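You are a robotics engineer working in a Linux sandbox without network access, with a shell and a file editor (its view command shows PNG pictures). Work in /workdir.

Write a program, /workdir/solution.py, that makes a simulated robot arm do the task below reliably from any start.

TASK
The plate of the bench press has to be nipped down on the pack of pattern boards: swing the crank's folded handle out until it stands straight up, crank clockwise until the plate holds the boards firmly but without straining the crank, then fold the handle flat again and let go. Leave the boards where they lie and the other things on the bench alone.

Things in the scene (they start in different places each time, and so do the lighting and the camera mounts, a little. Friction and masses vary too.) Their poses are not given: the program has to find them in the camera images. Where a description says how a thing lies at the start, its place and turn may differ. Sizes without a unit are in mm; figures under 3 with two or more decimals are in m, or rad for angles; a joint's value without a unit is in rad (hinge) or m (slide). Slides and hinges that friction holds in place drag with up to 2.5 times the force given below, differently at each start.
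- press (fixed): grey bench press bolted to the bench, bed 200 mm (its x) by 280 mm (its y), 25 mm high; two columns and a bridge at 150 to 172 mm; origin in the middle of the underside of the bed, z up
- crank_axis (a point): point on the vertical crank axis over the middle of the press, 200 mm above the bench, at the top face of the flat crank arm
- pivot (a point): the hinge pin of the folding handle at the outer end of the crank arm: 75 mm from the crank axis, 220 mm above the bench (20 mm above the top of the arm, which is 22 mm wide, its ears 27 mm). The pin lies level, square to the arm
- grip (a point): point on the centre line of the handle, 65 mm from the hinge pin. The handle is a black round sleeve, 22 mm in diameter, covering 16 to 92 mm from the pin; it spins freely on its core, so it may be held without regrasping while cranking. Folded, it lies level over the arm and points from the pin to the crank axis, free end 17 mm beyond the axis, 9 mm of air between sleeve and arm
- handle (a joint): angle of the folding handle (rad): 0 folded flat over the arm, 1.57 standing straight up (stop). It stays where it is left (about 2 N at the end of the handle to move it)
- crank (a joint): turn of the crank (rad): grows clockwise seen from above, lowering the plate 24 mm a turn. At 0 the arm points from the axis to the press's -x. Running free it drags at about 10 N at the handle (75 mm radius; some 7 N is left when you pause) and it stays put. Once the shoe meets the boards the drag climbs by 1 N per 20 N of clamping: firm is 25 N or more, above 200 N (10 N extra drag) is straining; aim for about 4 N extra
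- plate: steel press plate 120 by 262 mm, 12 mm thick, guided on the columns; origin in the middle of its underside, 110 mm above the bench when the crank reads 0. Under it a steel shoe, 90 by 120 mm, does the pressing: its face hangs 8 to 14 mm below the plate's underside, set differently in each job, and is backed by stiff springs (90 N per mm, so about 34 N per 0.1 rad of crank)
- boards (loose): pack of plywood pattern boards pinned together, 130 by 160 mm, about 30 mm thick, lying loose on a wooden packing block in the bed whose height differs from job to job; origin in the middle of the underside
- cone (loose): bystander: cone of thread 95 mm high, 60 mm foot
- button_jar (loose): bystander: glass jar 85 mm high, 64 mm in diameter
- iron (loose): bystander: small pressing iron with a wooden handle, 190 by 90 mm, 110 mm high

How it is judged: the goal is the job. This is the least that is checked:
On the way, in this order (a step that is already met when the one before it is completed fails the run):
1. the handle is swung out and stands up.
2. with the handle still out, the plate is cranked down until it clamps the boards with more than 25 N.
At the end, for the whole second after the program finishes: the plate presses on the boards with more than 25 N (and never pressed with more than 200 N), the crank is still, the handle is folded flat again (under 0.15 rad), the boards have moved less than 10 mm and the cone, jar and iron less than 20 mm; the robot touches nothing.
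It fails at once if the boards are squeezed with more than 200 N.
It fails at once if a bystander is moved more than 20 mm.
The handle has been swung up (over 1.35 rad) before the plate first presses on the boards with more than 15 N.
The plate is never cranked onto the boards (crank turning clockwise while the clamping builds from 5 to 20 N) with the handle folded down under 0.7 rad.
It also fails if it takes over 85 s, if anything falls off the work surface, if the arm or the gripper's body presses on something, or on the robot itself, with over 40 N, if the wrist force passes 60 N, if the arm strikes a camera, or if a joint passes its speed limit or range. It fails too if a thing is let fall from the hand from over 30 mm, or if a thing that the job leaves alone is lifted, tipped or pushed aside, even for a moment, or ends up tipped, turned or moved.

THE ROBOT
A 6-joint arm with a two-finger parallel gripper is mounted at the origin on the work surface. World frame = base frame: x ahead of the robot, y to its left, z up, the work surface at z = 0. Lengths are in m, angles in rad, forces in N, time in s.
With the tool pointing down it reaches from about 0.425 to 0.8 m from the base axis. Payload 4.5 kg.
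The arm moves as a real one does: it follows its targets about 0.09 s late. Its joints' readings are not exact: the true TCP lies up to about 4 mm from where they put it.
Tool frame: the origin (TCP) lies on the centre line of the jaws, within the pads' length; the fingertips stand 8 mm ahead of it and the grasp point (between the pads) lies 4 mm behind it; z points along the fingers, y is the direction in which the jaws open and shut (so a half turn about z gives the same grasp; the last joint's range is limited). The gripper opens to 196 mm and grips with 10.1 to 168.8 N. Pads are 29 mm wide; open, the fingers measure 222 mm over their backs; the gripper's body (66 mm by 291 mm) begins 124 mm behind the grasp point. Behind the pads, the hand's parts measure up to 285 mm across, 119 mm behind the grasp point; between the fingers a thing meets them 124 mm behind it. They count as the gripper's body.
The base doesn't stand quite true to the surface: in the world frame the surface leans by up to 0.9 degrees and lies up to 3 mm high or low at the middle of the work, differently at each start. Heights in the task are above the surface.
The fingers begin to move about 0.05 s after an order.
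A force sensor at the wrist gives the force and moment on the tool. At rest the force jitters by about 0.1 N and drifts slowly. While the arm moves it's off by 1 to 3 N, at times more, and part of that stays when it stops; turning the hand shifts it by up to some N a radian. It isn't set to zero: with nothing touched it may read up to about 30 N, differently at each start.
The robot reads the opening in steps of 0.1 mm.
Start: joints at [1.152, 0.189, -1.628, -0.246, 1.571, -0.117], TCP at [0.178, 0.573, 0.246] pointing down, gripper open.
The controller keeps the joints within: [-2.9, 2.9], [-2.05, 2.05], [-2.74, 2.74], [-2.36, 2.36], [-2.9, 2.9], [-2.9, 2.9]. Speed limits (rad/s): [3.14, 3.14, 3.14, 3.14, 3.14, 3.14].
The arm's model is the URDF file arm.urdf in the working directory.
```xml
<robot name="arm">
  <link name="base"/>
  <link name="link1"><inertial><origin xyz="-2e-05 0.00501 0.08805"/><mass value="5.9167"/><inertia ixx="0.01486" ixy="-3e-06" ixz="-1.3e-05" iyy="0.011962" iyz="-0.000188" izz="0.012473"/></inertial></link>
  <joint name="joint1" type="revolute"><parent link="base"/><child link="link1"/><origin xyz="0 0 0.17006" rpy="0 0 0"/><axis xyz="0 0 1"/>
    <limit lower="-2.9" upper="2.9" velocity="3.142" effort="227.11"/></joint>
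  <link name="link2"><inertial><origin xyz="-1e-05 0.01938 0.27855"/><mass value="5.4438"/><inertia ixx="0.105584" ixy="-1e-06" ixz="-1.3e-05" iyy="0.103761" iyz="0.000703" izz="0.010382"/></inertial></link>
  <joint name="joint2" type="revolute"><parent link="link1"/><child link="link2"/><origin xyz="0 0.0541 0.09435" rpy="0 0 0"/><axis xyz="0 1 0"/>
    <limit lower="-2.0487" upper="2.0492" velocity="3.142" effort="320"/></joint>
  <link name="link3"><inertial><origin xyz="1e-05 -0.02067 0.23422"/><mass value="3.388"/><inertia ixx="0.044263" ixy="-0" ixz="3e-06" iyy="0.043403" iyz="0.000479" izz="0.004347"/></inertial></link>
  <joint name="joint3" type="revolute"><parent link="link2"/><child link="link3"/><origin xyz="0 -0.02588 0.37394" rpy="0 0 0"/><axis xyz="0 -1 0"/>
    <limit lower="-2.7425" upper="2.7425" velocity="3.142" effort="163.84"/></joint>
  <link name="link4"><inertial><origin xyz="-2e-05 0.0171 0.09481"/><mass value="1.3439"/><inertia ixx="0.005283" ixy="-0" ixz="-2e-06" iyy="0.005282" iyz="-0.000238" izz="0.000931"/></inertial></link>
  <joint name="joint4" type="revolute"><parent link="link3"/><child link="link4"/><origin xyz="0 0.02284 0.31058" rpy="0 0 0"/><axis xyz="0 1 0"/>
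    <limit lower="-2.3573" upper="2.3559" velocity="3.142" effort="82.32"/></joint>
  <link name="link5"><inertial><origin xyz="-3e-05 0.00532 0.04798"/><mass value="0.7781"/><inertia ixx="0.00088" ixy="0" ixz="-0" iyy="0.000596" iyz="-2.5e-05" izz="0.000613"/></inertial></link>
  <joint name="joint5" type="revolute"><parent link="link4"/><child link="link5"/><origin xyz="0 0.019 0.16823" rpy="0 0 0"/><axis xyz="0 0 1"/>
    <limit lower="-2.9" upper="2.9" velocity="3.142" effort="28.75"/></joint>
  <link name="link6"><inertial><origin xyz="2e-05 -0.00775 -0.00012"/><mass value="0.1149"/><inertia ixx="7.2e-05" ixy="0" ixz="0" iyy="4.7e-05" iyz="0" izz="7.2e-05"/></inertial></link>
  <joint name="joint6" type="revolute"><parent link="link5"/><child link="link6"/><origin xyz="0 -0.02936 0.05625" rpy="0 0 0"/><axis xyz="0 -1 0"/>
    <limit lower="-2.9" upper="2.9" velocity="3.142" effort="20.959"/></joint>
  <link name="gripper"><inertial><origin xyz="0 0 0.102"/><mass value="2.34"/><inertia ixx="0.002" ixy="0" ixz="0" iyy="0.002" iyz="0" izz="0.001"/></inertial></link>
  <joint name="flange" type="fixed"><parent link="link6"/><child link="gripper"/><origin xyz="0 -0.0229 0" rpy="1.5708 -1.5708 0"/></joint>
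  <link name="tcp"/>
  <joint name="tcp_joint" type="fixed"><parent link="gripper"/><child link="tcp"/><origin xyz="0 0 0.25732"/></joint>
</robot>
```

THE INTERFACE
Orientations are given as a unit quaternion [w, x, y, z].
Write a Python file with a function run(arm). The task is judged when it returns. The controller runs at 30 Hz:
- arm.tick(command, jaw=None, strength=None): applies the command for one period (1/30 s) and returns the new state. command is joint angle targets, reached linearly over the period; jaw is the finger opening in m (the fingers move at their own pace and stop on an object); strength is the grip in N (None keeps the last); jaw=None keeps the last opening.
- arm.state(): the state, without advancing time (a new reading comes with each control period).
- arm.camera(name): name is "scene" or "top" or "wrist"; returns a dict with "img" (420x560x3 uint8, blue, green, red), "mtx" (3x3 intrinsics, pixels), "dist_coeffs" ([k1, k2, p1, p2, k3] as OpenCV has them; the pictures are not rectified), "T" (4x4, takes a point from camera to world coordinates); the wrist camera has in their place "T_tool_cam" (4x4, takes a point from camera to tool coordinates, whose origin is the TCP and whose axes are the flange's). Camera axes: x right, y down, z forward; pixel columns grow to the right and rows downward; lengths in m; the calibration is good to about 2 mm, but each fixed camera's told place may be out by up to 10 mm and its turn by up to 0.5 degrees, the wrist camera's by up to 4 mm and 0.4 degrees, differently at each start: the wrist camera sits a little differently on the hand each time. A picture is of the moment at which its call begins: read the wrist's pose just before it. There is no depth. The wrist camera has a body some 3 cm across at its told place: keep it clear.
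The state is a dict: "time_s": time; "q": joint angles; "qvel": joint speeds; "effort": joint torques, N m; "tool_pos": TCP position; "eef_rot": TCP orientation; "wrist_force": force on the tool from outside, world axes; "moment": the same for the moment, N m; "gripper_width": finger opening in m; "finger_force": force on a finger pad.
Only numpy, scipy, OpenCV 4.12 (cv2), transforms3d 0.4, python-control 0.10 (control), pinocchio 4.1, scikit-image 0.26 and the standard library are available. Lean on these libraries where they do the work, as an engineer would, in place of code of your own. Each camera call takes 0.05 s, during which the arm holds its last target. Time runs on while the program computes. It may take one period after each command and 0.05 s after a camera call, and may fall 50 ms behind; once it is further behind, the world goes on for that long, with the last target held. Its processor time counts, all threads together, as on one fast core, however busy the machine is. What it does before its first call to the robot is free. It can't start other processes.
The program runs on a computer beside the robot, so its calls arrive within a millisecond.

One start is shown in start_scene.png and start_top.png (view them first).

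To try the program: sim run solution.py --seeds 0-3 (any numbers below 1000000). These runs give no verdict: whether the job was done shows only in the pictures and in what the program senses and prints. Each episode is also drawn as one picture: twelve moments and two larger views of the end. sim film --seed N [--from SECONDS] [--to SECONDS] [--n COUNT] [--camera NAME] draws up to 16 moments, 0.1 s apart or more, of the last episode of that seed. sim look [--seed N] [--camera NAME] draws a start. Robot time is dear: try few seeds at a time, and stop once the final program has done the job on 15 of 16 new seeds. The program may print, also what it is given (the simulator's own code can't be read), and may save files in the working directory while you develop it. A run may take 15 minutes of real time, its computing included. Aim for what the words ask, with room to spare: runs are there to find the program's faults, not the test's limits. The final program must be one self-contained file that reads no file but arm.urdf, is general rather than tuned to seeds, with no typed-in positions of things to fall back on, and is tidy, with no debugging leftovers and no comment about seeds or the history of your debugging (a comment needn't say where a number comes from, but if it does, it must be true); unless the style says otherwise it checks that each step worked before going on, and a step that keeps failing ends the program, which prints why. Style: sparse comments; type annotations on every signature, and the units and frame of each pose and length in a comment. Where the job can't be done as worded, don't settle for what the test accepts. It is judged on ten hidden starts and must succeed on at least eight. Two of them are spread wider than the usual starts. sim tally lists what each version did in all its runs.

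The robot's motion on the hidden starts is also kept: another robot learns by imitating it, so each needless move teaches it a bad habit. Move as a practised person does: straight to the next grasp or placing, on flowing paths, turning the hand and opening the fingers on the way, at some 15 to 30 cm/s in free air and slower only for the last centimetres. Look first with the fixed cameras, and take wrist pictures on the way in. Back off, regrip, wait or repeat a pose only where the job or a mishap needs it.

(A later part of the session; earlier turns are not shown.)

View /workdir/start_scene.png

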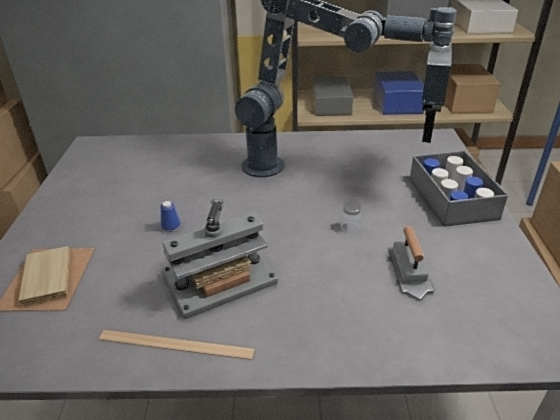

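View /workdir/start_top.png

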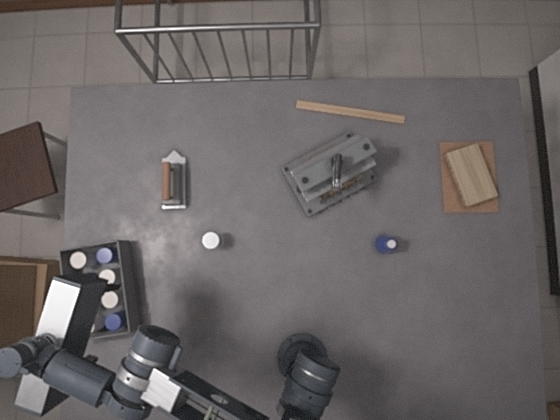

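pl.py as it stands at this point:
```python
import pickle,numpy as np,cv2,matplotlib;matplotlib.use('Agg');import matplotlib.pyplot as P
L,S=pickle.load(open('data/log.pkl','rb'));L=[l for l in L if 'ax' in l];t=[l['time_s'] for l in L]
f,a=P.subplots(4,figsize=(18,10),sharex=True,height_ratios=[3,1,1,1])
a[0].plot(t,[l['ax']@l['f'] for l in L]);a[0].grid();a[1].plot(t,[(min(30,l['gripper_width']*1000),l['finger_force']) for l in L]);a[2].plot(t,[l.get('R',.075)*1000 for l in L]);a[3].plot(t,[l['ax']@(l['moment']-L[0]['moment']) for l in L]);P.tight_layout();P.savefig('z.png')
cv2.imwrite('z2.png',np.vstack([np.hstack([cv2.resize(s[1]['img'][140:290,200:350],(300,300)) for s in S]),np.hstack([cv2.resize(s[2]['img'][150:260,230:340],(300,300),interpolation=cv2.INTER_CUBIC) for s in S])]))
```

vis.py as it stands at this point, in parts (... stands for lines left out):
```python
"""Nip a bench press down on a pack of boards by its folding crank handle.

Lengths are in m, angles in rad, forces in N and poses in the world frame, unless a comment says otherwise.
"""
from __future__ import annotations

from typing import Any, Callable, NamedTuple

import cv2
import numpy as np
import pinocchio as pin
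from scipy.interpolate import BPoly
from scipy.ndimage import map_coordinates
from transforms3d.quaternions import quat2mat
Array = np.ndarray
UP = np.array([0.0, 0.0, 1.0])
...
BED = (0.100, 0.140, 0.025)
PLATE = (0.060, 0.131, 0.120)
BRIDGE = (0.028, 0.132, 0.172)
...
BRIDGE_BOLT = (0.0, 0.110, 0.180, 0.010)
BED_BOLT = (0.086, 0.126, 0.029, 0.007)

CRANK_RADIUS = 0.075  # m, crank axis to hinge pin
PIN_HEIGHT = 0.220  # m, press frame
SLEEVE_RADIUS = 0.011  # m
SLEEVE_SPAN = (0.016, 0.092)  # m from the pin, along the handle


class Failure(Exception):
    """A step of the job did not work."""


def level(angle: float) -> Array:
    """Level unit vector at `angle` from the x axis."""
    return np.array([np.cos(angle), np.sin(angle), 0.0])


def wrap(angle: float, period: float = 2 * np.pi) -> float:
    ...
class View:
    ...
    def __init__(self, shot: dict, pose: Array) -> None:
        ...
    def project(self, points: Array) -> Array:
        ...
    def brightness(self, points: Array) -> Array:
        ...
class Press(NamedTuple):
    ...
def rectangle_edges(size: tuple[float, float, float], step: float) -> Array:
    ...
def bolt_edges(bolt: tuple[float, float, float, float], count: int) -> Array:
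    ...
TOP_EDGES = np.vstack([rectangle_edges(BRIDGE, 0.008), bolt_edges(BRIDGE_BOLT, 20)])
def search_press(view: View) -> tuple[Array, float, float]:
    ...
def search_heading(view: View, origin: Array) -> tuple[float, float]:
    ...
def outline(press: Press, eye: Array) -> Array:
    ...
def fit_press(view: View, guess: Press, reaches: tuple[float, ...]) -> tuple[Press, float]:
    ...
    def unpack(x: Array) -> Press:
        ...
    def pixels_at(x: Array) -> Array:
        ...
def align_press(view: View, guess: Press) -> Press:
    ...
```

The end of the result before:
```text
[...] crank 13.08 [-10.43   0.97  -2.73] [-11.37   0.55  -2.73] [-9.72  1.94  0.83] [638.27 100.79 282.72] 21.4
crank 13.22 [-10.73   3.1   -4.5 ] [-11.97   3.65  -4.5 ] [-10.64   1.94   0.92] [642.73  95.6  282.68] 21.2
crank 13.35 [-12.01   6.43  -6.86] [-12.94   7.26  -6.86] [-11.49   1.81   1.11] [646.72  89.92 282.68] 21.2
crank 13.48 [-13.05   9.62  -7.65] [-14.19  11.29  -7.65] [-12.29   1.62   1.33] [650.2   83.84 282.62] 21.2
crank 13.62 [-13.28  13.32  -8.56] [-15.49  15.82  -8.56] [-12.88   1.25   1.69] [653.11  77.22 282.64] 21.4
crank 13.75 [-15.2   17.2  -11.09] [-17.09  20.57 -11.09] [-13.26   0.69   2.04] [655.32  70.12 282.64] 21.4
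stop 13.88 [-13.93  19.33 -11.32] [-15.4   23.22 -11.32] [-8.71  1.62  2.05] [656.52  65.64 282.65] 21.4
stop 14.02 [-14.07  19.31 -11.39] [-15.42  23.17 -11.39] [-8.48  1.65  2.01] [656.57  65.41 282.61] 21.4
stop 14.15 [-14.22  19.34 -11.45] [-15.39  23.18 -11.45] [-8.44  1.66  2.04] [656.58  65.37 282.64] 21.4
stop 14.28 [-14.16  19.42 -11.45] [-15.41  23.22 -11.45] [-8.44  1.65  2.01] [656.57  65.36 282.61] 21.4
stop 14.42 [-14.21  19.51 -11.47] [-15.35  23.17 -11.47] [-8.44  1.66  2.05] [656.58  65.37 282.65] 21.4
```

```bash
cd /workdir; python3 - <<'E'
s=open('vis.py').read()
s=s.replace('''

class Failure''','''GRIP_REACH = 0.065  # m from the pin, along the handle
GRIP_DEPTH = 0.003  # m, TCP below the folded sleeve's centre line

DT = 1 / 30  # s
LAG = 0.09  # s
SENSOR_LEVER = 0.280  # m, wrist sensor to TCP along the tool's z
GIVE = 0.0006  # m/s per N, how readily the hand yields to the mechanism
FORCE_LIMIT = 48.0
JAW_OPEN = 0.052  # m
# The sleeve can pivot between the pads under the swing grip; the crank grip carries the drag.
TOUCH_GRIP, SWING_GRIP, CRANK_GRIP = 11.0, 22.0, 45.0
CRANK_SPEED = 1.0  # rad/s
TRIES = 3


class Failure''',1)
s+='''

def find_press(arm: Any) -> Press:
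    for _ in range(TRIES):
        shot = arm.camera("top")
        view = View(shot, np.asarray(shot["T"]))
        origin, yaw, score = search_press(view)
        if score > 0.18:
            return fit_press(view, Press(origin, yaw, search_heading(view, origin)[0]), (2, 2, 1.5))[0]
    raise Failure("the top camera shows no press")


def refine_press(view: View, guess: Press) -> Press | None:
    guess = align_press(view, guess)
    heading, contrast = search_heading(view, guess.origin)
    press, share = fit_press(view, guess._replace(heading=heading), (4, 3, 2, 2))
    return press if share > 0.45 and contrast > 0.3 else None


# ---------------------------------------------------------------- moving


def ease(share: float) -> float:
    share = min(max(share, 0.0), 1.0)
    return share * share * (3 - 2 * share)


def pace(done: float, left: float, top: float, least: float, accel: float) -> float:
    """Speed along a path with `done` behind and `left` ahead, in the path's own unit (m or rad) per s."""
    return min(top, float(np.sqrt(least ** 2 + 2 * accel * max(min(done, left), 0.0))))


class Hand:
    """The arm, driven by the place and yaw of its downward-pointing tool."""

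    def __init__(self, arm: Any) -> None:
        self.model = pin.buildModelFromUrdf("arm.urdf")
        self.data = self.model.createData()
        self.frame = self.model.getFrameId("tcp")
        self.arm = arm
        self.state = arm.state()
        self.q = np.array(self.state["q"])
        self.target = self.position  # m, world: last commanded TCP
        self.yaw = float(np.arctan2(self.rotation[1, 0], self.rotation[0, 0]))  # rad, world: of the tool's x
        self.tare()

    @property
    def position(self) -> Array:
        """Measured TCP (m, world)."""
        return np.array(self.state["tool_pos"])

    @property
    def rotation(self) -> Array:
        """Tool to world."""
        return quat2mat(self.state["eef_rot"])

    @property
    def force(self) -> Array:
        """Tared wrist force (N, world)."""
        return self.state["wrist_force"] - self.force_zero

    @property
    def load(self) -> Array:
        """Force on the fingers (N, world). The level part comes from the moment, which is steadier in motion."""
        moment = self.state["moment"] - self.rotation @ self.moment_zero
        return np.cross(UP, moment) / SENSOR_LEVER + self.force[2] * UP

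    @property
    def holding(self) -> bool:
        return abs(self.state["gripper_width"] - 2 * SLEEVE_RADIUS) < 0.004

    def tare(self) -> None:
        self.force_zero = np.array(self.state["wrist_force"])  # N, world
        self.moment_zero = self.rotation.T @ self.state["moment"]  # N m, tool

    def step(self, target: Array, yaw: float, jaw: float | None = None, grip: float | None = None) -> None:
        """One control period towards the TCP `target` (m, world), with the fingers `jaw` m apart."""
        rotation = pin.rpy.rpyToMatrix(np.pi, 0.0, yaw)
        q = self.q
        for _ in range(3):
            jac = pin.computeFrameJacobian(self.model, self.data, q, self.frame, pin.LOCAL_WORLD_ALIGNED)
            tool = pin.updateFramePlacement(self.model, self.data, self.frame)
            q = q + np.linalg.solve(jac, np.r_[target - tool.translation, pin.log3(rotation @ tool.rotation.T)])
        if (np.any(np.abs(q - self.q) > 0.9 * DT * self.model.velocityLimit)
                or np.any(np.abs(q) > self.model.upperPositionLimit - 0.02)):
            raise Failure("the path leaves the arm's reach")
        self.q, self.target, self.yaw = q, target, yaw
        self.state = self.arm.tick(q, jaw, grip)
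        if np.linalg.norm(self.force) > FORCE_LIMIT:
            raise Failure("the wrist force is too high")

    def move(self, target: Array, seconds: float, jaw: float | None = None) -> None:
        """Straight to the TCP `target` (m, world), with the fingers `jaw` m apart."""
        start, count = self.target, round(seconds / DT)
        for i in range(count):
            self.step(start + ease((i + 1) / count) * (target - start), self.yaw, jaw)

    def give(self, *axes: Array) -> Array:
        """The shift (m, world) by which the hand yields along `axes` in one period."""
        load = self.load
        return GIVE * DT * sum((load @ axis) * axis for axis in axes)

    def look(self) -> View:
        self.state = self.arm.state()
        tool = pin.SE3(self.rotation, self.position).homogeneous  # tool to world, m
        shot = self.arm.camera("wrist")
        return View(shot, tool @ shot["T_tool_cam"])


# ---------------------------------------------------------------- the job


def grasp_pose(press: Press, near_yaw: float) -> Array:
    """TCP x, y, z (m, world) and yaw with the jaws along the hinge pin of the folded handle."""
    point = press.origin + (PIN_HEIGHT - GRIP_DEPTH) * UP + (CRANK_RADIUS - GRIP_REACH) * level(press.heading)
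    return np.r_[point, near_yaw + wrap(press.heading - near_yaw, np.pi)]


def approach(hand: Hand, press: Press) -> Press:
    """One sweep down to the handle, corrected on the way by a wrist picture."""
    goal = grasp_pose(press, float(np.arctan2(press.origin[1], press.origin[0])))
    start, end, start_yaw = hand.target, goal[:3], hand.yaw
    behind = end + 0.17 * UP - 0.11 * level(goal[3])  # m, world: brings the whole bridge into the wrist picture
    corners = np.array([start, (start + behind) / 2 + 0.04 * UP, behind, end + 0.07 * UP, end])
    curve = BPoly(corners[:, None], [0, 1])
    knots = np.linspace(0, 1, 300)
    lengths = np.r_[0, np.cumsum(np.linalg.norm(np.diff(curve(knots), axis=0), axis=1))]  # m
    total, done = lengths[-1], 0.0  # m along the path
    look_at = 0.18  # m before the end of the path
    seen, correction = None, np.zeros(4)
    while done < total:
        speed = min(pace(done, total - done, 0.30, 0.01, 0.6), 0.03 + 0.45 * np.sqrt(total - done))
        done = min(done + speed * DT, total)
        left = total - done
        turned = ease(done / max(total - 0.10, total / 2))
        pose = np.r_[curve(np.interp(done, lengths, knots)), start_yaw + turned * (goal[3] - start_yaw)]
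        pose += correction * ease((look_at - left) / (look_at - 0.03))
        hand.step(pose[:3], pose[3], JAW_OPEN, TOUCH_GRIP)
        if seen is None and left <= look_at:
            seen = refine_press(hand.look(), press)
            if seen is not None:
                correction = grasp_pose(seen, goal[3]) - goal
            elif look_at > 0.11:
                look_at -= 0.025
            else:
                raise Failure("the wrist camera does not show the folded handle")
    return seen


def close_on_handle(hand: Hand) -> bool:
    """Close gently, letting the hand centre itself on the sleeve."""
    across = level(hand.yaw + np.pi / 2)
    for i in range(round(2.5 / DT)):
        if hand.state["gripper_width"] > JAW_OPEN - 0.010:
            hand.tare()
        hand.step(hand.target + hand.give(across), hand.yaw, max(JAW_OPEN - 0.07 * DT * (i + 1), 0.0), TOUCH_GRIP)
        if hand.holding and hand.state["finger_force"] > 0.7 * TOUCH_GRIP and abs(hand.load @ across) < 5.0:
            return True
        if hand.state["gripper_width"] < SLEEVE_RADIUS:
            break
    return hand.holding


def take_handle(hand: Hand, press: Press) -> Press:
    for _ in range(TRIES):
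        press = approach(hand, press)
        if close_on_handle(hand):
            return press
        let_go(hand)
    raise Failure("the fingers keep missing the handle")


def swing(hand: Hand, heading: float, start: float, stop: float, reach: float) -> None:
    """Carry the handle, held `reach` m from its pin, from the angle `start` until its stop is felt near `stop`."""
    out, across = level(heading), level(heading + np.pi / 2)
    sense, span = np.sign(stop - start), abs(stop - start)

    def along(travel: float) -> Array:
        return UP * np.sin(start + sense * travel) - out * np.cos(start + sense * travel)

    pivot = hand.target - reach * along(0.0)  # m, world
    travel, drags, slips = 0.0, [], 0
    while travel < span + 0.4:
        speed = pace(travel, span - travel, 1.5, 0.22, 3.0)
        travel += speed * DT
        pivot = pivot + hand.give(across, along(travel))
        hand.step(pivot + reach * along(travel), hand.yaw, 0.0, SWING_GRIP)
        drags.append(-hand.load @ along(travel + np.pi / 2))
        if not hand.holding:
            slips += 1
            travel = max(travel - 0.25, 0.0)
            hand.move(pivot + reach * along(travel), 0.7, JAW_OPEN)
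            if slips == TRIES or not close_on_handle(hand):
                raise Failure("the handle slipped out of the fingers and could not be kept")
        elif travel > span - 0.15 and min(drags[-2:]) > np.median(drags[-20:]) + 4.0:
            hand.target = pivot + reach * along(travel - speed * LAG)
            return
        elif drags[-1] > 30.0:
            raise Failure("the handle jams short of its stop")
    raise Failure("the handle's stop was not felt")


def crank_down(hand: Hand, heading: float) -> float:
    """Crank clockwise until the drag shows a firm nip; gives the crank's last heading."""
    centre = hand.position - CRANK_RADIUS * level(heading)  # m, world: of the circle the TCP really follows
    doubt = np.diag([0.002, 0.002, 0.0]) ** 2  # m^2, covariance of the centre
    offset = hand.target - centre
    aim, radius, height = np.arctan2(offset[1], offset[0]), np.hypot(*offset[:2]), offset[2]  # rad, m, m
    turns, drags, speed = [0.0], [0.0], 0.0
    while turns[-1] < 5 * np.pi:
        speed = min(speed + 3.0 * DT, CRANK_SPEED)
        aim -= speed * DT
        radius += GIVE * DT * (hand.load @ level(heading) + 4.0)
        height += hand.give(UP)[2]
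        hand.step(centre + radius * level(aim) + height * UP, hand.yaw, 0.0, CRANK_GRIP)
        offset = hand.position - centre
        turn = wrap(heading - np.arctan2(offset[1], offset[0]))
        heading -= turn
        out = level(heading)
        gain = doubt @ out / (out @ doubt @ out + 0.002 ** 2)
        centre = centre + gain * (offset @ out - CRANK_RADIUS)
        doubt = doubt - np.outer(gain, out @ doubt)
        turns.append(turns[-1] + turn)
        drags.append(hand.load @ np.cross(UP, out))
        if turns[-1] > 0.6 and drags[-1] - np.interp(turns[-1] - 0.35, turns, drags) > 4.0:
            hand.move(hand.target, 0.5)
            offset = hand.position - centre
            return float(np.arctan2(offset[1], offset[0]))
    raise Failure("the plate never met the boards")


def square_up(hand: Hand, heading: float) -> None:
    """Spin the upright sleeve until the jaws lie along the hinge pin again."""
    start, turn = hand.yaw, wrap(heading - hand.yaw, np.pi)
    if abs(hand.q[5] - turn) > 2.6:
        turn -= np.copysign(np.pi, turn)
    count = round((0.3 + 0.6 * abs(turn)) / DT)
    for i in range(count):
        hand.step(hand.target + hand.give(*np.eye(3)), start + turn * ease((i + 1) / count), 0.0, SWING_GRIP)


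def let_go(hand: Hand) -> None:
    hand.move(hand.target, 0.2, JAW_OPEN)
    hand.move(hand.target + 0.07 * UP, 0.6)


def run(arm: Any) -> None:
    cv2.setNumThreads(1)
    hand = Hand(arm)
    try:
        press = take_handle(hand, find_press(arm))
        flat = hand.position[2]  # m, world
        swing(hand, press.heading, 0.0, np.pi / 2, GRIP_REACH)
        heading = crank_down(hand, press.heading)
        square_up(hand, heading)
        swing(hand, heading, np.pi / 2, 0.0, hand.position[2] - flat)
        print(hand.position[2] - flat)
        let_go(hand)
    except Failure as failure:
        print(f"Stopped: {failure}.")
'''
s=s.replace("Any, Callable, ","Any, ")
open('solution.py','w').write(s)
E
cat > hook.py <<'E'

import sys,pickle
_run=run;_step=Hand.step;_ref=refine_press;_sp=search_press;_fit=fit_press;_sh=search_heading
LOG=[];SH=[];NOTE=[];FITS=[]
def _s(self,*a,**k):
    f=sys._getframe(1)
    if f.f_code.co_name=='move':f=f.f_back
    try:_step(self,*a,**k)
    finally:
        loc=dict(f.f_locals);o=loc.get('self')
        if o is not None: loc.update(vars(o))
        LOG.append(dict(self.state,cmd=self.target,yaw=self.yaw,load=self.load,force=self.force,tag=f.f_code.co_name,**{n:loc.get(n) for n in('heading','centre','travel','start')}))
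Hand.step=_s
def search_press(v):r=_sp(v);NOTE.append(f'score {r[2]:.2f}');return r
def search_heading(*a):r=_sh(*a);NOTE.append(f'con {r[1]:.2f}');return r
def fit_press(*a):r=_fit(*a);FITS.append((tuple(r[0]),a[0].pose));NOTE.append(f'{(r[0].origin*1000).round(1)} yaw {r[0].yaw:.2f} h {r[0].heading:.2f} sh {r[1]:.2f} |');return r
class _A:
    def __init__(s,a):s.a=a;s.tick=a.tick;s.state=a.state
    def camera(s,n):c=s.a.camera(n);SH.append(c);return c
def run(arm):
    try:_run(_A(arm))
    finally:
        for _ in range(8):st=arm.tick(LOG[-1]['q'] if LOG else arm.state()['q'])
        k=int(abs(SH[0]['T'][0,3])*1e7)%100000;print('KEY',k,*NOTE)
        pickle.dump(dict(log=LOG,shots=SH,fits=FITS,end=(st,arm.camera('wrist'),arm.camera('scene'))),open(f'data/run_{k}.pkl','wb'))
E
cat > pl.py <<'E'
import pickle,re,numpy as np,cv2,matplotlib;matplotlib.use('Agg');import matplotlib.pyplot as P
from solution import *
txt=open('out.txt').read();K=re.findall(r'KEY (\d+)',txt);N=re.findall(r'seed (\d+): ',txt)
f,A=P.subplots(len(K),3,figsize=(20,max(6,3.2*len(K))),squeeze=False,width_ratios=[1,2.2,1]);ims=[]
for a,k,n in zip(A,K,N):
    D=pickle.load(open(f'data/run_{k}.pkl','rb'));L=D['log'];C=[l for l in L if l['centre'] is not None]
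    t0=C[0]['time_s'] if C else 99;h0=D['fits'][-1][0][2];h1=C[-1]['heading'] if C else 0
    for ax,S,h in((a[0],[l for l in L if l['tag']!='approach' and l['time_s']<t0],h0),(a[2],[l for l in L if l['time_s']>t0 and l['centre'] is None],h1)):
        if S: ax.plot([l['time_s'] for l in S],[(l['load']@level(h+np.pi/2),l['load']@level(h),l['load'][2],min(l['gripper_width']*1e3,26)) for l in S]);ax.grid()
    if C:
        a[1].plot([C[0]['heading']-l['heading'] for l in C],[(l['load']@level(l['heading']+np.pi/2-.033),l['load']@level(l['heading']-.033),l['load'][2],l['force']@level(l['heading']+np.pi/2-.033)) for l in C],'.-',ms=3);a[1].grid();a[1].set_ylabel(n)
        print(n,'centre-vision',((C[-1]['centre']-D['fits'][-1][0][0])*1e3).round(1),'drift',((C[-1]['centre']-C[0]['centre'])*1e3).round(1),'h1',round(wrap(h1),3))
    p=Press(*D['fits'][-1][0]);v=View(D['shots'][-1],D['fits'][-1][1]);im=D['shots'][-1]['img'].copy()
    for u in v.project(outline(p,v.pose[:3,3])[:,:3]):cv2.circle(im,tuple(np.rint(u).astype(int).tolist()),0,(0,0,255),-1)
    st,w,sc=D['end'];c=View(sc,sc['T']).project(p.origin+.14*UP).astype(int)
    ims.append(np.hstack([im[:290],w['img'][:290],cv2.resize(sc['img'][c[1]-50:c[1]+50,c[0]-60:c[0]+60],(348,290),interpolation=cv2.INTER_CUBIC)]))
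P.tight_layout();P.savefig('z.png',dpi=90);cv2.imwrite('z2.png',np.vstack(ims))
E
cat > go.sh <<'E'
cat solution.py hook.py $2 > dev.py; sim run dev.py --seeds $1 > out.txt; cat out.txt >> all.txt; grep -v -e drawn -e printed: out.txt | sed 's/(forces smoothed.*limit)//'; python3 pl.py
E
sh go.sh 2-4
```

View /workdir/z.png

View /workdir/z2.png

```text
seed 2: ran (18.32 s, 0.29 s of it while the program computed)
  peaks : {'wrist_N': 17.73, 'joint_speed': 0.62}
    -0.0035505762042894184
    KEY 39450 score 0.41 con 0.70 [598.7  37.3   1.3] yaw -0.11 h 1.86 sh 0.87 | con 0.76 [583.  36.   2.] yaw -0.12 h 1.76 sh 0.49 |
seed 3: ran (17.81 s, 0.28 s of it while the program computed)
  peaks : {'wrist_N': 18.39, 'joint_speed': 0.58}
    -0.0035204639279361183
    KEY 15408 score 0.32 con 0.59 [572.6  37.6   0.7] yaw 0.02 h 3.10 sh 0.68 | con 0.58 [568.1  44.4  -1.4] yaw 0.02 h 2.94 sh 0.51 |
seed 4: ran (17.05 s, 0.28 s of it while the program computed)
  peaks : {'wrist_N': 30.35, 'joint_speed': 0.56}
    -0.00447025036129256
    KEY 74869 score 0.33 con 0.57 [695.   26.1  -0.9] yaw -0.54 h 2.59 sh 0.91 | con 0.75 [700.1  22.7  -6.6] yaw -0.53 h 2.60 sh 0.82 |
3 run
2 centre-vision [  4.6  11.8 286.3] drift [ 6.7 -0.3  0. ] h1 -2.634
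3 centre-vision [ -7.2   2.8 283.8] drift [ 2.1 -0.5  0. ] h1 -1.879
4 centre-vision [  0.9   2.7 281.6] drift [2.5 1.7 0. ] h1 -1.715
```

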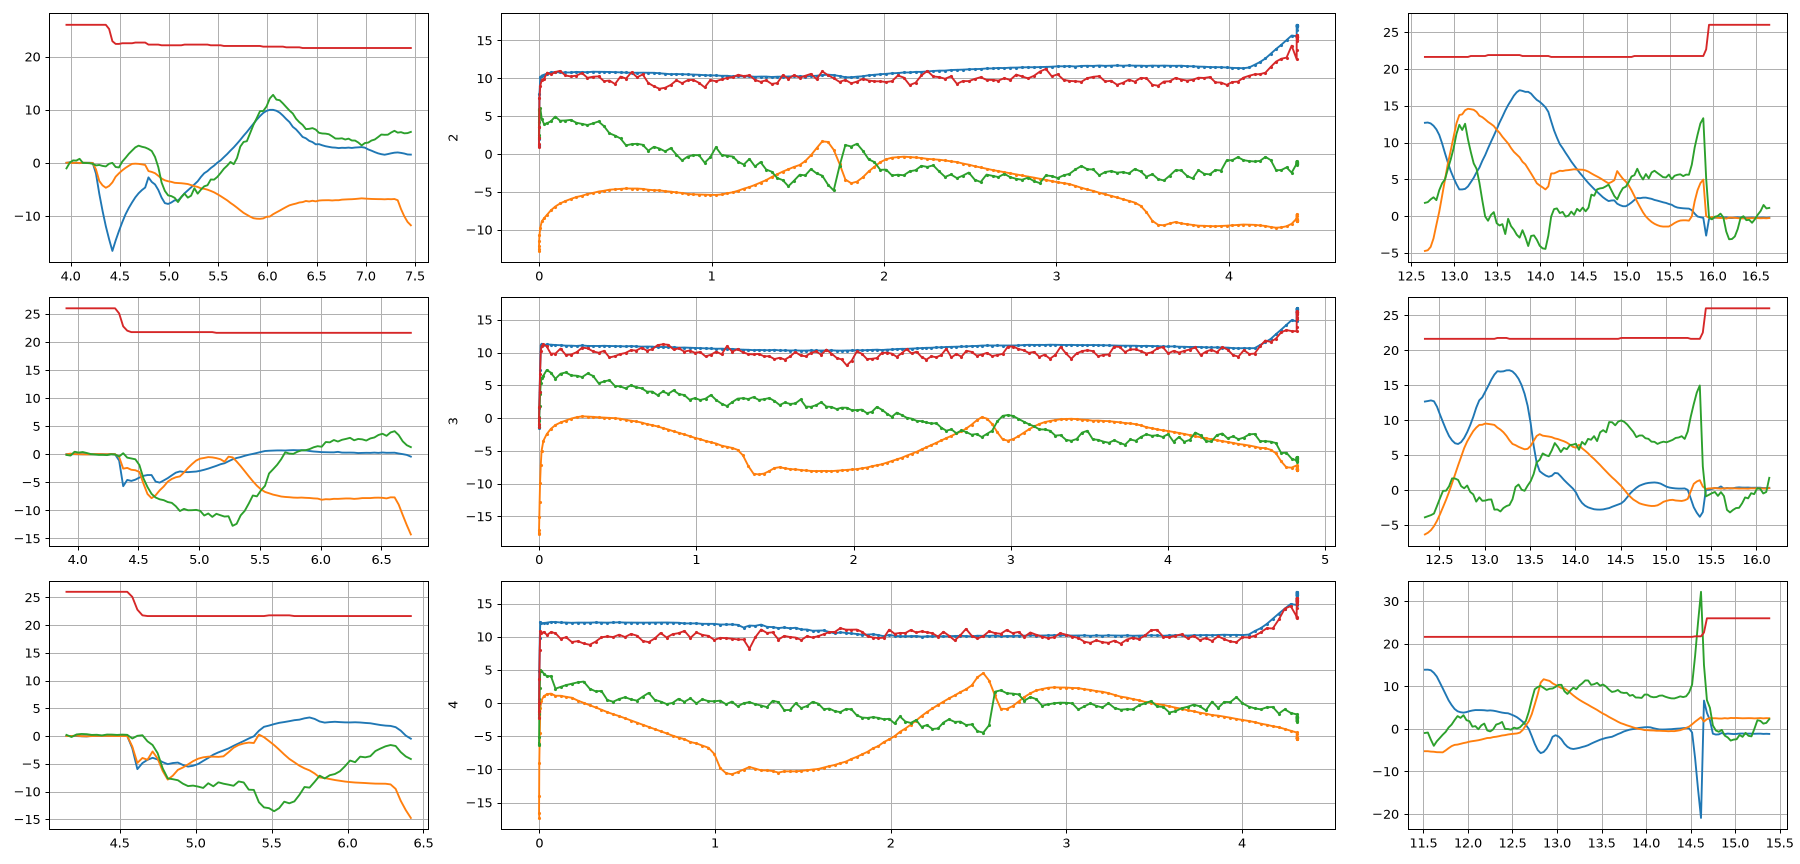

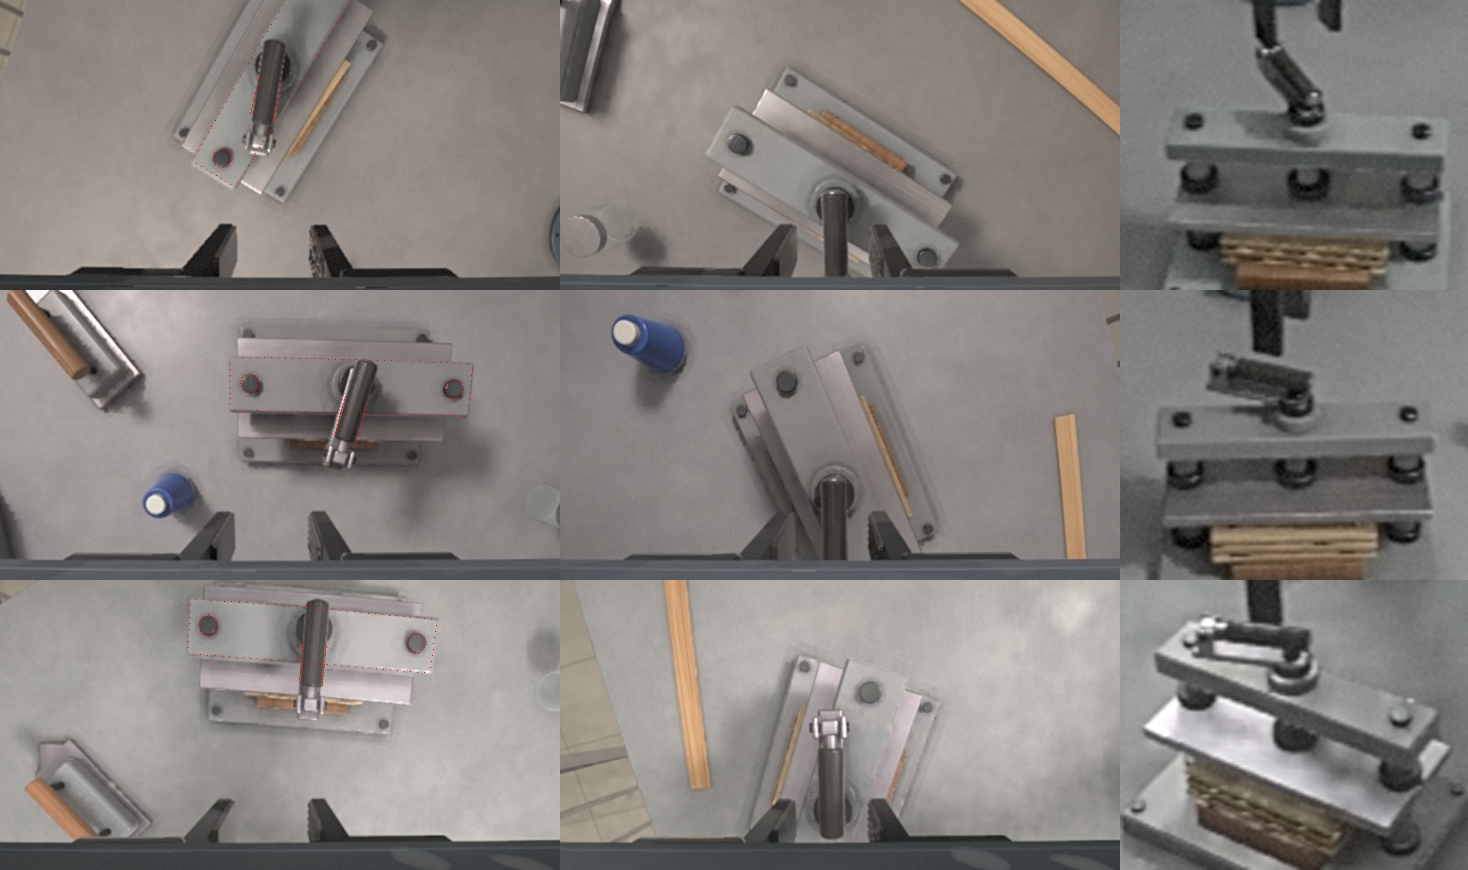

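```bash
cd /workdir; python3 - <<'E'
import pickle,numpy as np
from solution import *
np.set_printoptions(precision=2,suppress=True,linewidth=200)
for k in (39450,15408,74869):
    L=pickle.load(open(f'data/run_{k}.pkl','rb'))['log'];C=[l for l in L if l['centre'] is not None]
    R=[quat2mat(l['eef_rot']) for l in C];F=np.array([r.T@l['load'] for r,l in zip(R,C)]);M=np.array([(r.T@l['moment'])[2] for r,l in zip(R,C)])
    A=np.c_[F[:,1],-F[:,0],np.ones(len(F))];x=np.linalg.lstsq(A,M,rcond=None)[0];print(k,x*1000,(A@x-M).std()*1000)
    c=C[-1]['centre'];h=C[-1]['heading']
    for l in C[-20::2]+[l for l in L if l['tag']=='square_up'][::3]+L[-31:-20]:
        ax=np.array([-level(h+np.pi/2),level(h),UP]);print(' ',l['tag'],round(l['time_s'],2),round(l['yaw'],2),ax@(l['tool_pos']-c)*1e3,ax@(l['cmd']-c)*1e3,ax@l['load'],ax@l['force'])
E
```

```text
39450 [   8.24   -1.57 -104.21] 6.101362196248777
  crank_down 11.99 -1.38 [-9.01 75.11 -1.01] [-1.1  76.26 -1.86] [-12.03 -11.12  -0.81] [-10.53  -9.05  -0.81]
  crank_down 12.06 -1.38 [-4.45 75.5  -0.99] [ 3.98 75.95 -1.92] [-13.87 -10.47  -2.11] [-12.12  -8.74  -2.11]
  crank_down 12.12 -1.38 [-0.   75.6  -0.97] [ 9.01 75.32 -1.99] [-15.68  -9.15  -2.46] [-14.34  -7.86  -2.46]
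  crank_down 12.19 -1.38 [ 3.74 75.45 -0.95] [ 9.01 75.32 -1.99] [-15.98  -7.45  -0.91] [-13.9   -6.35  -0.91]
  crank_down 12.26 -1.38 [ 4.96 75.44 -0.95] [ 9.01 75.32 -1.99] [-17.    -7.97  -1.34] [-15.44  -6.47  -1.34]
  crank_down 12.32 -1.38 [ 5.16 75.47 -0.96] [ 9.01 75.32 -1.99] [-17.31  -8.27  -1.27] [-15.74  -6.7   -1.27]
  crank_down 12.39 -1.38 [ 5.18 75.45 -0.97] [ 9.01 75.32 -1.99] [-17.35  -8.27  -1.14] [-15.84  -6.74  -1.14]
  crank_down 12.46 -1.38 [ 5.17 75.47 -0.98] [ 9.01 75.32 -1.99] [-17.24  -8.23  -1.22] [-15.93  -6.89  -1.22]
  crank_down 12.53 -1.38 [ 5.17 75.45 -0.95] [ 9.01 75.32 -1.99] [-17.21  -8.15  -1.05] [-15.8   -6.7   -1.05]
  crank_down 12.59 -1.38 [ 5.17 75.46 -0.95] [ 9.01 75.32 -1.99] [-17.14  -8.17  -1.11] [-15.7   -6.58  -1.11]
  square_up 12.66 -1.38 [ 5.24 75.46 -0.98] [ 8.66 75.16 -2.01] [-12.68  -4.74   1.8 ] [-11.97  -3.97   1.8 ]
  square_up 12.76 -1.34 [ 5.22 75.49 -0.99] [ 7.9  74.88 -1.9 ] [-12.28  -3.03   2.55] [-11.87  -2.67   2.55]
  square_up 12.86 -1.25 [ 5.12 75.59 -1.  ] [ 7.2  74.81 -1.73] [-9.87  2.77  4.46] [-8.03  1.8   4.46]
  square_up 12.96 -1.12 [ 4.77 76.07 -1.05] [ 6.69 75.11 -1.41] [-6.13  8.91  7.71] [-6.56  7.67  7.71]
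  square_up 13.06 -0.97 [ 4.35 76.74 -1.1 ] [ 6.37 75.76 -0.85] [-3.62 13.73 12.41] [-3.52 11.72 12.41]
  square_up 13.16 -0.79 [ 4.06 77.61 -1.06] [ 6.15 76.59 -0.12] [-4.03 14.58 10.43] [-4.31 11.03 10.43]
  square_up 13.26 -0.6 [ 3.65 78.86 -0.91] [ 5.88 77.47  0.41] [-5.96 14.16  6.42] [-2.68 10.66  6.42]
  square_up 13.36 -0.41 [ 3.02 80.02 -0.73] [ 5.48 78.29  0.67] [-8.29 13.14 -0.06] [-7.14 10.98 -0.06]
  square_up 13.46 -0.21 [ 2.12 81.07 -0.69] [ 4.93 79.06  0.66] [-10.92  12.24   0.54] [-10.57  10.48   0.54]
  square_up 13.56 -0.03 [ 1.07 82.05 -0.67] [ 4.22 79.77  0.62] [-13.5   10.79  -1.09] [-12.07   9.17  -1.09]
  square_up 13.66 0.13 [-0.03 82.92 -0.68] [ 3.36 80.39  0.55] [-15.71   9.26  -1.35] [-15.29   8.32  -1.35]
  square_up 13.76 0.27 [-1.18 83.61 -0.68] [ 2.38 80.91  0.43] [-17.11   7.99  -2.93] [-16.78   7.85  -2.93]
  square_up 13.86 0.37 [-2.22 84.06 -0.65] [ 1.36 81.36  0.28] [-16.89   6.41  -4.07] [-16.89   6.1   -4.07]
  square_up 13.96 0.43 [-3.14 84.4  -0.62] [ 0.37 81.71  0.09] [-15.79   4.46  -3.22] [-15.05   3.78  -3.22]
  swing 15.66 0.44 [ -9.62  14.24 -69.08] [ -9.55  15.34 -71.41] [-1.06 -0.57  5.43] [-1.23 -1.27  5.43]
  swing 15.69 0.44 [ -9.6   14.22 -69.56] [ -9.57  15.36 -71.91] [-1.03 -0.57  5.64] [-1.12 -1.19  5.64]
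  swing 15.72 0.44 [ -9.59  14.21 -70.09] [ -9.58  15.39 -72.4 ] [-1.01 -0.62  5.62] [-1.4  -1.2   5.62]
  swing 15.76 0.44 [ -9.61  14.22 -70.53] [ -9.6   15.42 -72.89] [-0.81 -0.03  6.99] [-0.69 -0.68  6.99]
  swing 15.79 0.44 [ -9.65  14.2  -70.93] [ -9.61  15.47 -73.39] [-0.33  2.01  9.33] [-0.39  1.7   9.33]
  swing 15.82 0.44 [ -9.64  14.16 -71.26] [ -9.62  15.56 -73.87] [ 0.06  3.52 11.05] [-0.01  3.01 11.05]
  swing 15.86 0.44 [ -9.67  14.13 -71.54] [ -9.61  15.7  -74.36] [ 0.15  4.47 12.59] [ 0.08  3.98 12.59]
  let_go 15.89 0.44 [ -9.71  14.12 -71.8 ] [ -9.62  15.59 -73.03] [ 0.24  4.96 13.31] [ 0.15  4.29 13.31]
  let_go 15.93 0.44 [ -9.59  14.1  -71.88] [ -9.62  15.59 -73.03] [ 2.66 -0.01  5.15] [ 2.44 -1.03  5.15]
  let_go 15.96 0.44 [ -9.18  14.35 -72.46] [ -9.62  15.59 -73.03] [ 0.39 -0.23 -0.17] [ 0.04 -0.88 -0.17]
  let_go 15.99 0.44 [ -9.    14.65 -72.83] [ -9.62  15.59 -73.03] [ 0.25 -0.14 -0.45] [-0.24  0.31 -0.45]
15408 [  8.62  -1.48 -26.72] 5.455183406995105
  crank_down 11.68 -0.2 [-9.98 75.    0.64] [-2.56 78.04 -2.34] [-11.33  -6.38  -3.59] [-11.04  -5.14  -3.59]
  crank_down 11.74 -0.2 [-4.98 75.69  0.57] [ 2.65 78.02 -2.49] [-13.03  -7.47  -5.33] [-12.61  -7.6   -5.33]
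  crank_down 11.81 -0.2 [-0.   75.99  0.51] [ 7.83 77.58 -2.7 ] [-14.92  -7.55  -6.16] [-13.28  -6.78  -6.16]
  crank_down 11.88 -0.2 [ 4.23 75.95  0.5 ] [ 7.83 77.58 -2.7 ] [-15.48  -6.76  -6.24] [-14.13  -6.76  -6.24]
  crank_down 11.94 -0.2 [ 5.68 75.91  0.48] [ 7.83 77.58 -2.7 ] [-16.64  -6.99  -6.56] [-15.7   -7.05  -6.56]
  crank_down 12.01 -0.2 [ 5.93 75.89  0.47] [ 7.83 77.58 -2.7 ] [-16.97  -7.27  -6.41] [-16.47  -6.84  -6.41]
  crank_down 12.07 -0.2 [ 5.93 75.89  0.45] [ 7.83 77.58 -2.7 ] [-16.99  -7.3   -6.17] [-16.5   -6.84  -6.17]
  crank_down 12.14 -0.2 [ 5.94 75.92  0.45] [ 7.83 77.58 -2.7 ] [-16.9   -7.29  -6.08] [-16.35  -6.92  -6.08]
  crank_down 12.21 -0.2 [ 5.93 75.89  0.44] [ 7.83 77.58 -2.7 ] [-16.85  -7.29  -5.99] [-16.17  -7.02  -5.99]
  crank_down 12.28 -0.2 [ 5.95 75.91  0.43] [ 7.83 77.58 -2.7 ] [-16.77  -7.31  -6.09] [-16.28  -6.96  -6.09]
  square_up 12.34 -0.2 [ 5.95 75.95  0.42] [ 7.5  77.43 -2.82] [-12.66  -6.36  -3.91] [-12.66  -6.1   -3.91]
  square_up 12.44 -0.15 [ 5.96 75.98  0.4 ] [ 6.73 77.06 -3.04] [-12.7   -5.17  -3.37] [-12.78  -5.02  -3.37]
  square_up 12.54 -0.05 [ 5.4  76.3   0.37] [ 6.03 76.8  -3.18] [-9.69 -2.44 -0.12] [-10.19  -2.43  -0.12]
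  square_up 12.64 0.09 [ 4.75 76.91  0.37] [ 5.5  76.72 -3.17] [-7.09  0.98  1.66] [-8.03  1.2   1.66]
  square_up 12.74 0.25 [ 4.16 77.72  0.45] [ 5.1  76.86 -3.08] [-6.86  4.76  0.55] [-7.28  3.33  0.55]
  square_up 12.84 0.43 [ 3.6  78.7   0.49] [ 4.65 77.21 -3.05] [-9.29  7.72 -0.27] [-8.31  7.38 -0.27]
  square_up 12.94 0.61 [ 2.94 79.74  0.53] [ 4.01 77.71 -3.1 ] [-12.84   9.31  -1.04] [-13.21   6.54  -1.04]
  square_up 13.04 0.79 [ 2.02 80.57  0.63] [ 3.21 78.28 -3.18] [-14.91   9.46  -1.37] [-14.41   8.49  -1.37]
  square_up 13.14 0.94 [ 0.96 81.17  0.69] [ 2.27 78.84 -3.29] [-17.     8.93  -2.78] [-16.     7.36  -2.78]
  square_up 13.24 1.07 [-0.09 81.69  0.7 ] [ 1.25 79.36 -3.46] [-17.12   7.75  -2.3 ] [-14.76   7.44  -2.3 ]
  square_up 13.34 1.15 [-1.15 81.97  0.68] [ 0.22 79.78 -3.58] [-16.54   6.42   0.43] [-14.62   5.96   0.43]
  square_up 13.44 1.18 [-2.06 82.07  0.65] [-0.73 80.16 -3.55] [-13.77   5.83  -0.12] [-12.56   4.88  -0.12]
  swing 15.14 1.18 [ -8.98  11.37 -67.55] [ -7.02  12.2  -73.71] [-0.21 -1.53  7.52] [-0.11 -2.99  7.52]
  swing 15.18 1.18 [ -8.98  11.38 -68.06] [ -7.02  12.21 -74.2 ] [-0.21 -1.57  7.7 ] [-0.34 -2.95  7.7 ]
  swing 15.21 1.18 [ -8.98  11.39 -68.56] [ -7.02  12.23 -74.69] [-0.23 -1.47  7.31] [ 0.36 -2.68  7.31]
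  swing 15.24 1.18 [ -9.01  11.38 -69.01] [ -7.02  12.26 -75.18] [-0.02 -1.26  8.37] [ 0.61 -2.16  8.37]
  swing 15.28 1.18 [ -9.1   11.37 -69.36] [ -7.02  12.29 -75.67] [ 1.21 -0.19 10.49] [ 1.69 -1.23 10.49]
  swing 15.31 1.18 [ -9.18  11.36 -69.7 ] [ -6.99  12.35 -76.16] [ 2.46  0.88 12.29] [ 2.93 -0.25 12.29]
  swing 15.34 1.18 [ -9.27  11.34 -69.96] [ -6.93  12.45 -76.65] [ 3.25  1.22 13.94] [ 3.56 -0.14 13.94]
  let_go 15.38 1.18 [ -9.32  11.33 -70.2 ] [ -6.94  12.32 -75.32] [ 3.83  1.41 14.96] [ 3.9  -0.14 14.96]
  let_go 15.41 1.18 [ -9.25  11.39 -70.32] [ -6.94  12.32 -75.32] [3.15 0.5  3.37] [ 2.91 -0.54  3.37]
  let_go 15.44 1.18 [ -8.64  11.53 -71.09] [ -6.94  12.32 -75.32] [-0.03  0.16 -0.91] [ 0.48  0.11 -0.91]
  let_go 15.47 1.18 [ -8.24  11.64 -71.64] [ -6.94  12.32 -75.32] [-0.03  0.23 -0.69] [ 0.22 -0.51 -0.69]
74869 [ 1.95 -2.11  1.43] 5.256394833163489
  crank_down 10.85 -0.55 [-10.23  74.73  -0.42] [-1.82 79.21 -4.65] [-11.37  -4.87  -0.64] [-10.59  -5.76  -0.64]
  crank_down 10.92 -0.55 [-5.12 75.29 -0.35] [ 3.47 79.2  -4.67] [-13.21  -4.56  -1.59] [-12.27  -5.24  -1.59]
  crank_down 10.98 -0.55 [-0.   75.48 -0.32] [ 8.74 78.81 -4.72] [-14.92  -4.18  -1.48] [-14.61  -5.59  -1.48]
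  crank_down 11.05 -0.55 [ 4.34 75.42 -0.23] [ 8.74 78.81 -4.72] [-15.39  -4.22  -2.79] [-12.96  -5.67  -2.79]
  crank_down 11.12 -0.55 [ 5.85 75.36 -0.2 ] [ 8.74 78.81 -4.72] [-16.57  -4.7   -2.72] [-15.06  -5.19  -2.72]
  crank_down 11.18 -0.55 [ 6.1  75.35 -0.24] [ 8.74 78.81 -4.72] [-16.9   -4.85  -2.58] [-16.    -5.24  -2.58]
  crank_down 11.25 -0.55 [ 6.13 75.34 -0.24] [ 8.74 78.81 -4.72] [-16.77  -4.77  -2.29] [-15.9   -5.36  -2.29]
  crank_down 11.32 -0.55 [ 6.11 75.36 -0.23] [ 8.74 78.81 -4.72] [-16.58  -4.73  -2.13] [-15.71  -5.31  -2.13]
  crank_down 11.38 -0.55 [ 6.11 75.36 -0.23] [ 8.74 78.81 -4.72] [-16.5   -4.7   -1.98] [-15.51  -5.35  -1.98]
  crank_down 11.45 -0.55 [ 6.11 75.35 -0.25] [ 8.74 78.81 -4.72] [-16.42  -4.72  -2.03] [-15.52  -5.38  -2.03]
  square_up 11.52 -0.55 [ 6.13 75.33 -0.24] [ 8.41 78.72 -4.77] [-13.91  -5.24  -0.96] [-13.41  -5.8   -0.96]
  square_up 11.62 -0.6 [ 6.02 75.35 -0.17] [ 7.58 78.4  -4.85] [-13.19  -5.37  -3.98] [-12.19  -6.03  -3.98]
  square_up 11.72 -0.7 [ 5.59 75.35 -0.24] [ 6.85 78.08 -5.03] [-9.55 -5.51 -1.38] [-9.53 -7.09 -1.38]
  square_up 11.82 -0.84 [ 5.14 75.19 -0.26] [ 6.36 77.77 -5.07] [-5.6  -4.05  1.02] [-6.   -4.99  1.02]
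  square_up 11.92 -1.0 [ 4.87 75.03 -0.31] [ 6.07 77.54 -4.95] [-3.92 -3.51  2.59] [-3.36 -4.77  2.59]
  square_up 12.02 -1.17 [ 4.71 74.82 -0.3 ] [ 5.84 77.34 -4.79] [-4.17 -2.99  1.81] [-4.27 -4.06  1.81]
  square_up 12.12 -1.34 [ 4.47 74.69 -0.26] [ 5.58 77.17 -4.73] [-4.42 -2.66 -0.08] [-5.27 -4.74 -0.08]
  square_up 12.22 -1.51 [ 4.23 74.52 -0.25] [ 5.32 77.02 -4.69] [-4.3  -2.14 -0.36] [-4.72 -4.74 -0.36]
  square_up 12.32 -1.64 [ 3.96 74.41 -0.23] [ 5.06 76.9  -4.71] [-4.16 -1.84  1.02] [-4.41 -5.29  1.02]
  square_up 12.42 -1.74 [ 3.73 74.37 -0.22] [ 4.82 76.8  -4.63] [-3.73 -1.46 -0.03] [-4.87 -3.81 -0.03]
  square_up 12.52 -1.79 [ 3.52 74.33 -0.22] [ 4.6  76.72 -4.64] [-3.11 -1.14  0.3 ] [-4.99 -3.86  0.3 ]
  swing 14.38 -1.8 [ -0.99  10.93 -66.66] [  0.83  12.49 -72.66] [-0.1  -0.3   7.65] [-1.43 -3.88  7.65]
  swing 14.42 -1.8 [ -0.99  10.93 -67.11] [  0.84  12.54 -73.13] [-0.18 -0.06  7.48] [-1.99 -3.71  7.48]
  swing 14.45 -1.8 [ -0.99  10.94 -67.59] [  0.84  12.6  -73.59] [-0.24  0.23  7.67] [-1.99 -2.85  7.67]
  swing 14.48 -1.8 [ -0.99  10.96 -68.06] [  0.84  12.68 -74.06] [-0.13  0.55  8.59] [-1.78 -2.84  8.59]
  swing 14.52 -1.8 [ -1.06  10.98 -68.38] [  0.84  12.76 -74.52] [ 0.85  1.08 10.39] [-0.61 -2.37 10.39]
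  swing 14.55 -1.8 [ -1.15  10.98 -68.54] [  0.87  12.87 -74.98] [ 6.79  1.69 17.07] [ 4.95 -1.78 17.07]
  swing 14.58 -1.8 [ -1.19  10.94 -68.63] [  1.01  13.01 -75.43] [14.15  2.21 25.  ] [11.75 -0.69 25.  ]
  let_go 14.62 -1.8 [ -1.26  10.95 -68.67] [  1.    12.85 -74.18] [20.93  2.75 32.23] [18.07  0.21 32.23]
  let_go 14.65 -1.8 [ -1.39  10.97 -68.61] [  1.    12.85 -74.18] [-6.67  1.73 15.02] [-7.98 -0.87 15.02]
  let_go 14.68 -1.8 [ -1.63  11.22 -68.51] [  1.    12.85 -74.18] [-3.77  2.31  6.74] [-5.48 -0.41  6.74]
  let_go 14.72 -1.8 [ -1.62  11.37 -68.58] [  1.    12.85 -74.18] [-2.08  2.54  4.98] [-3.97 -0.07  4.98]
```

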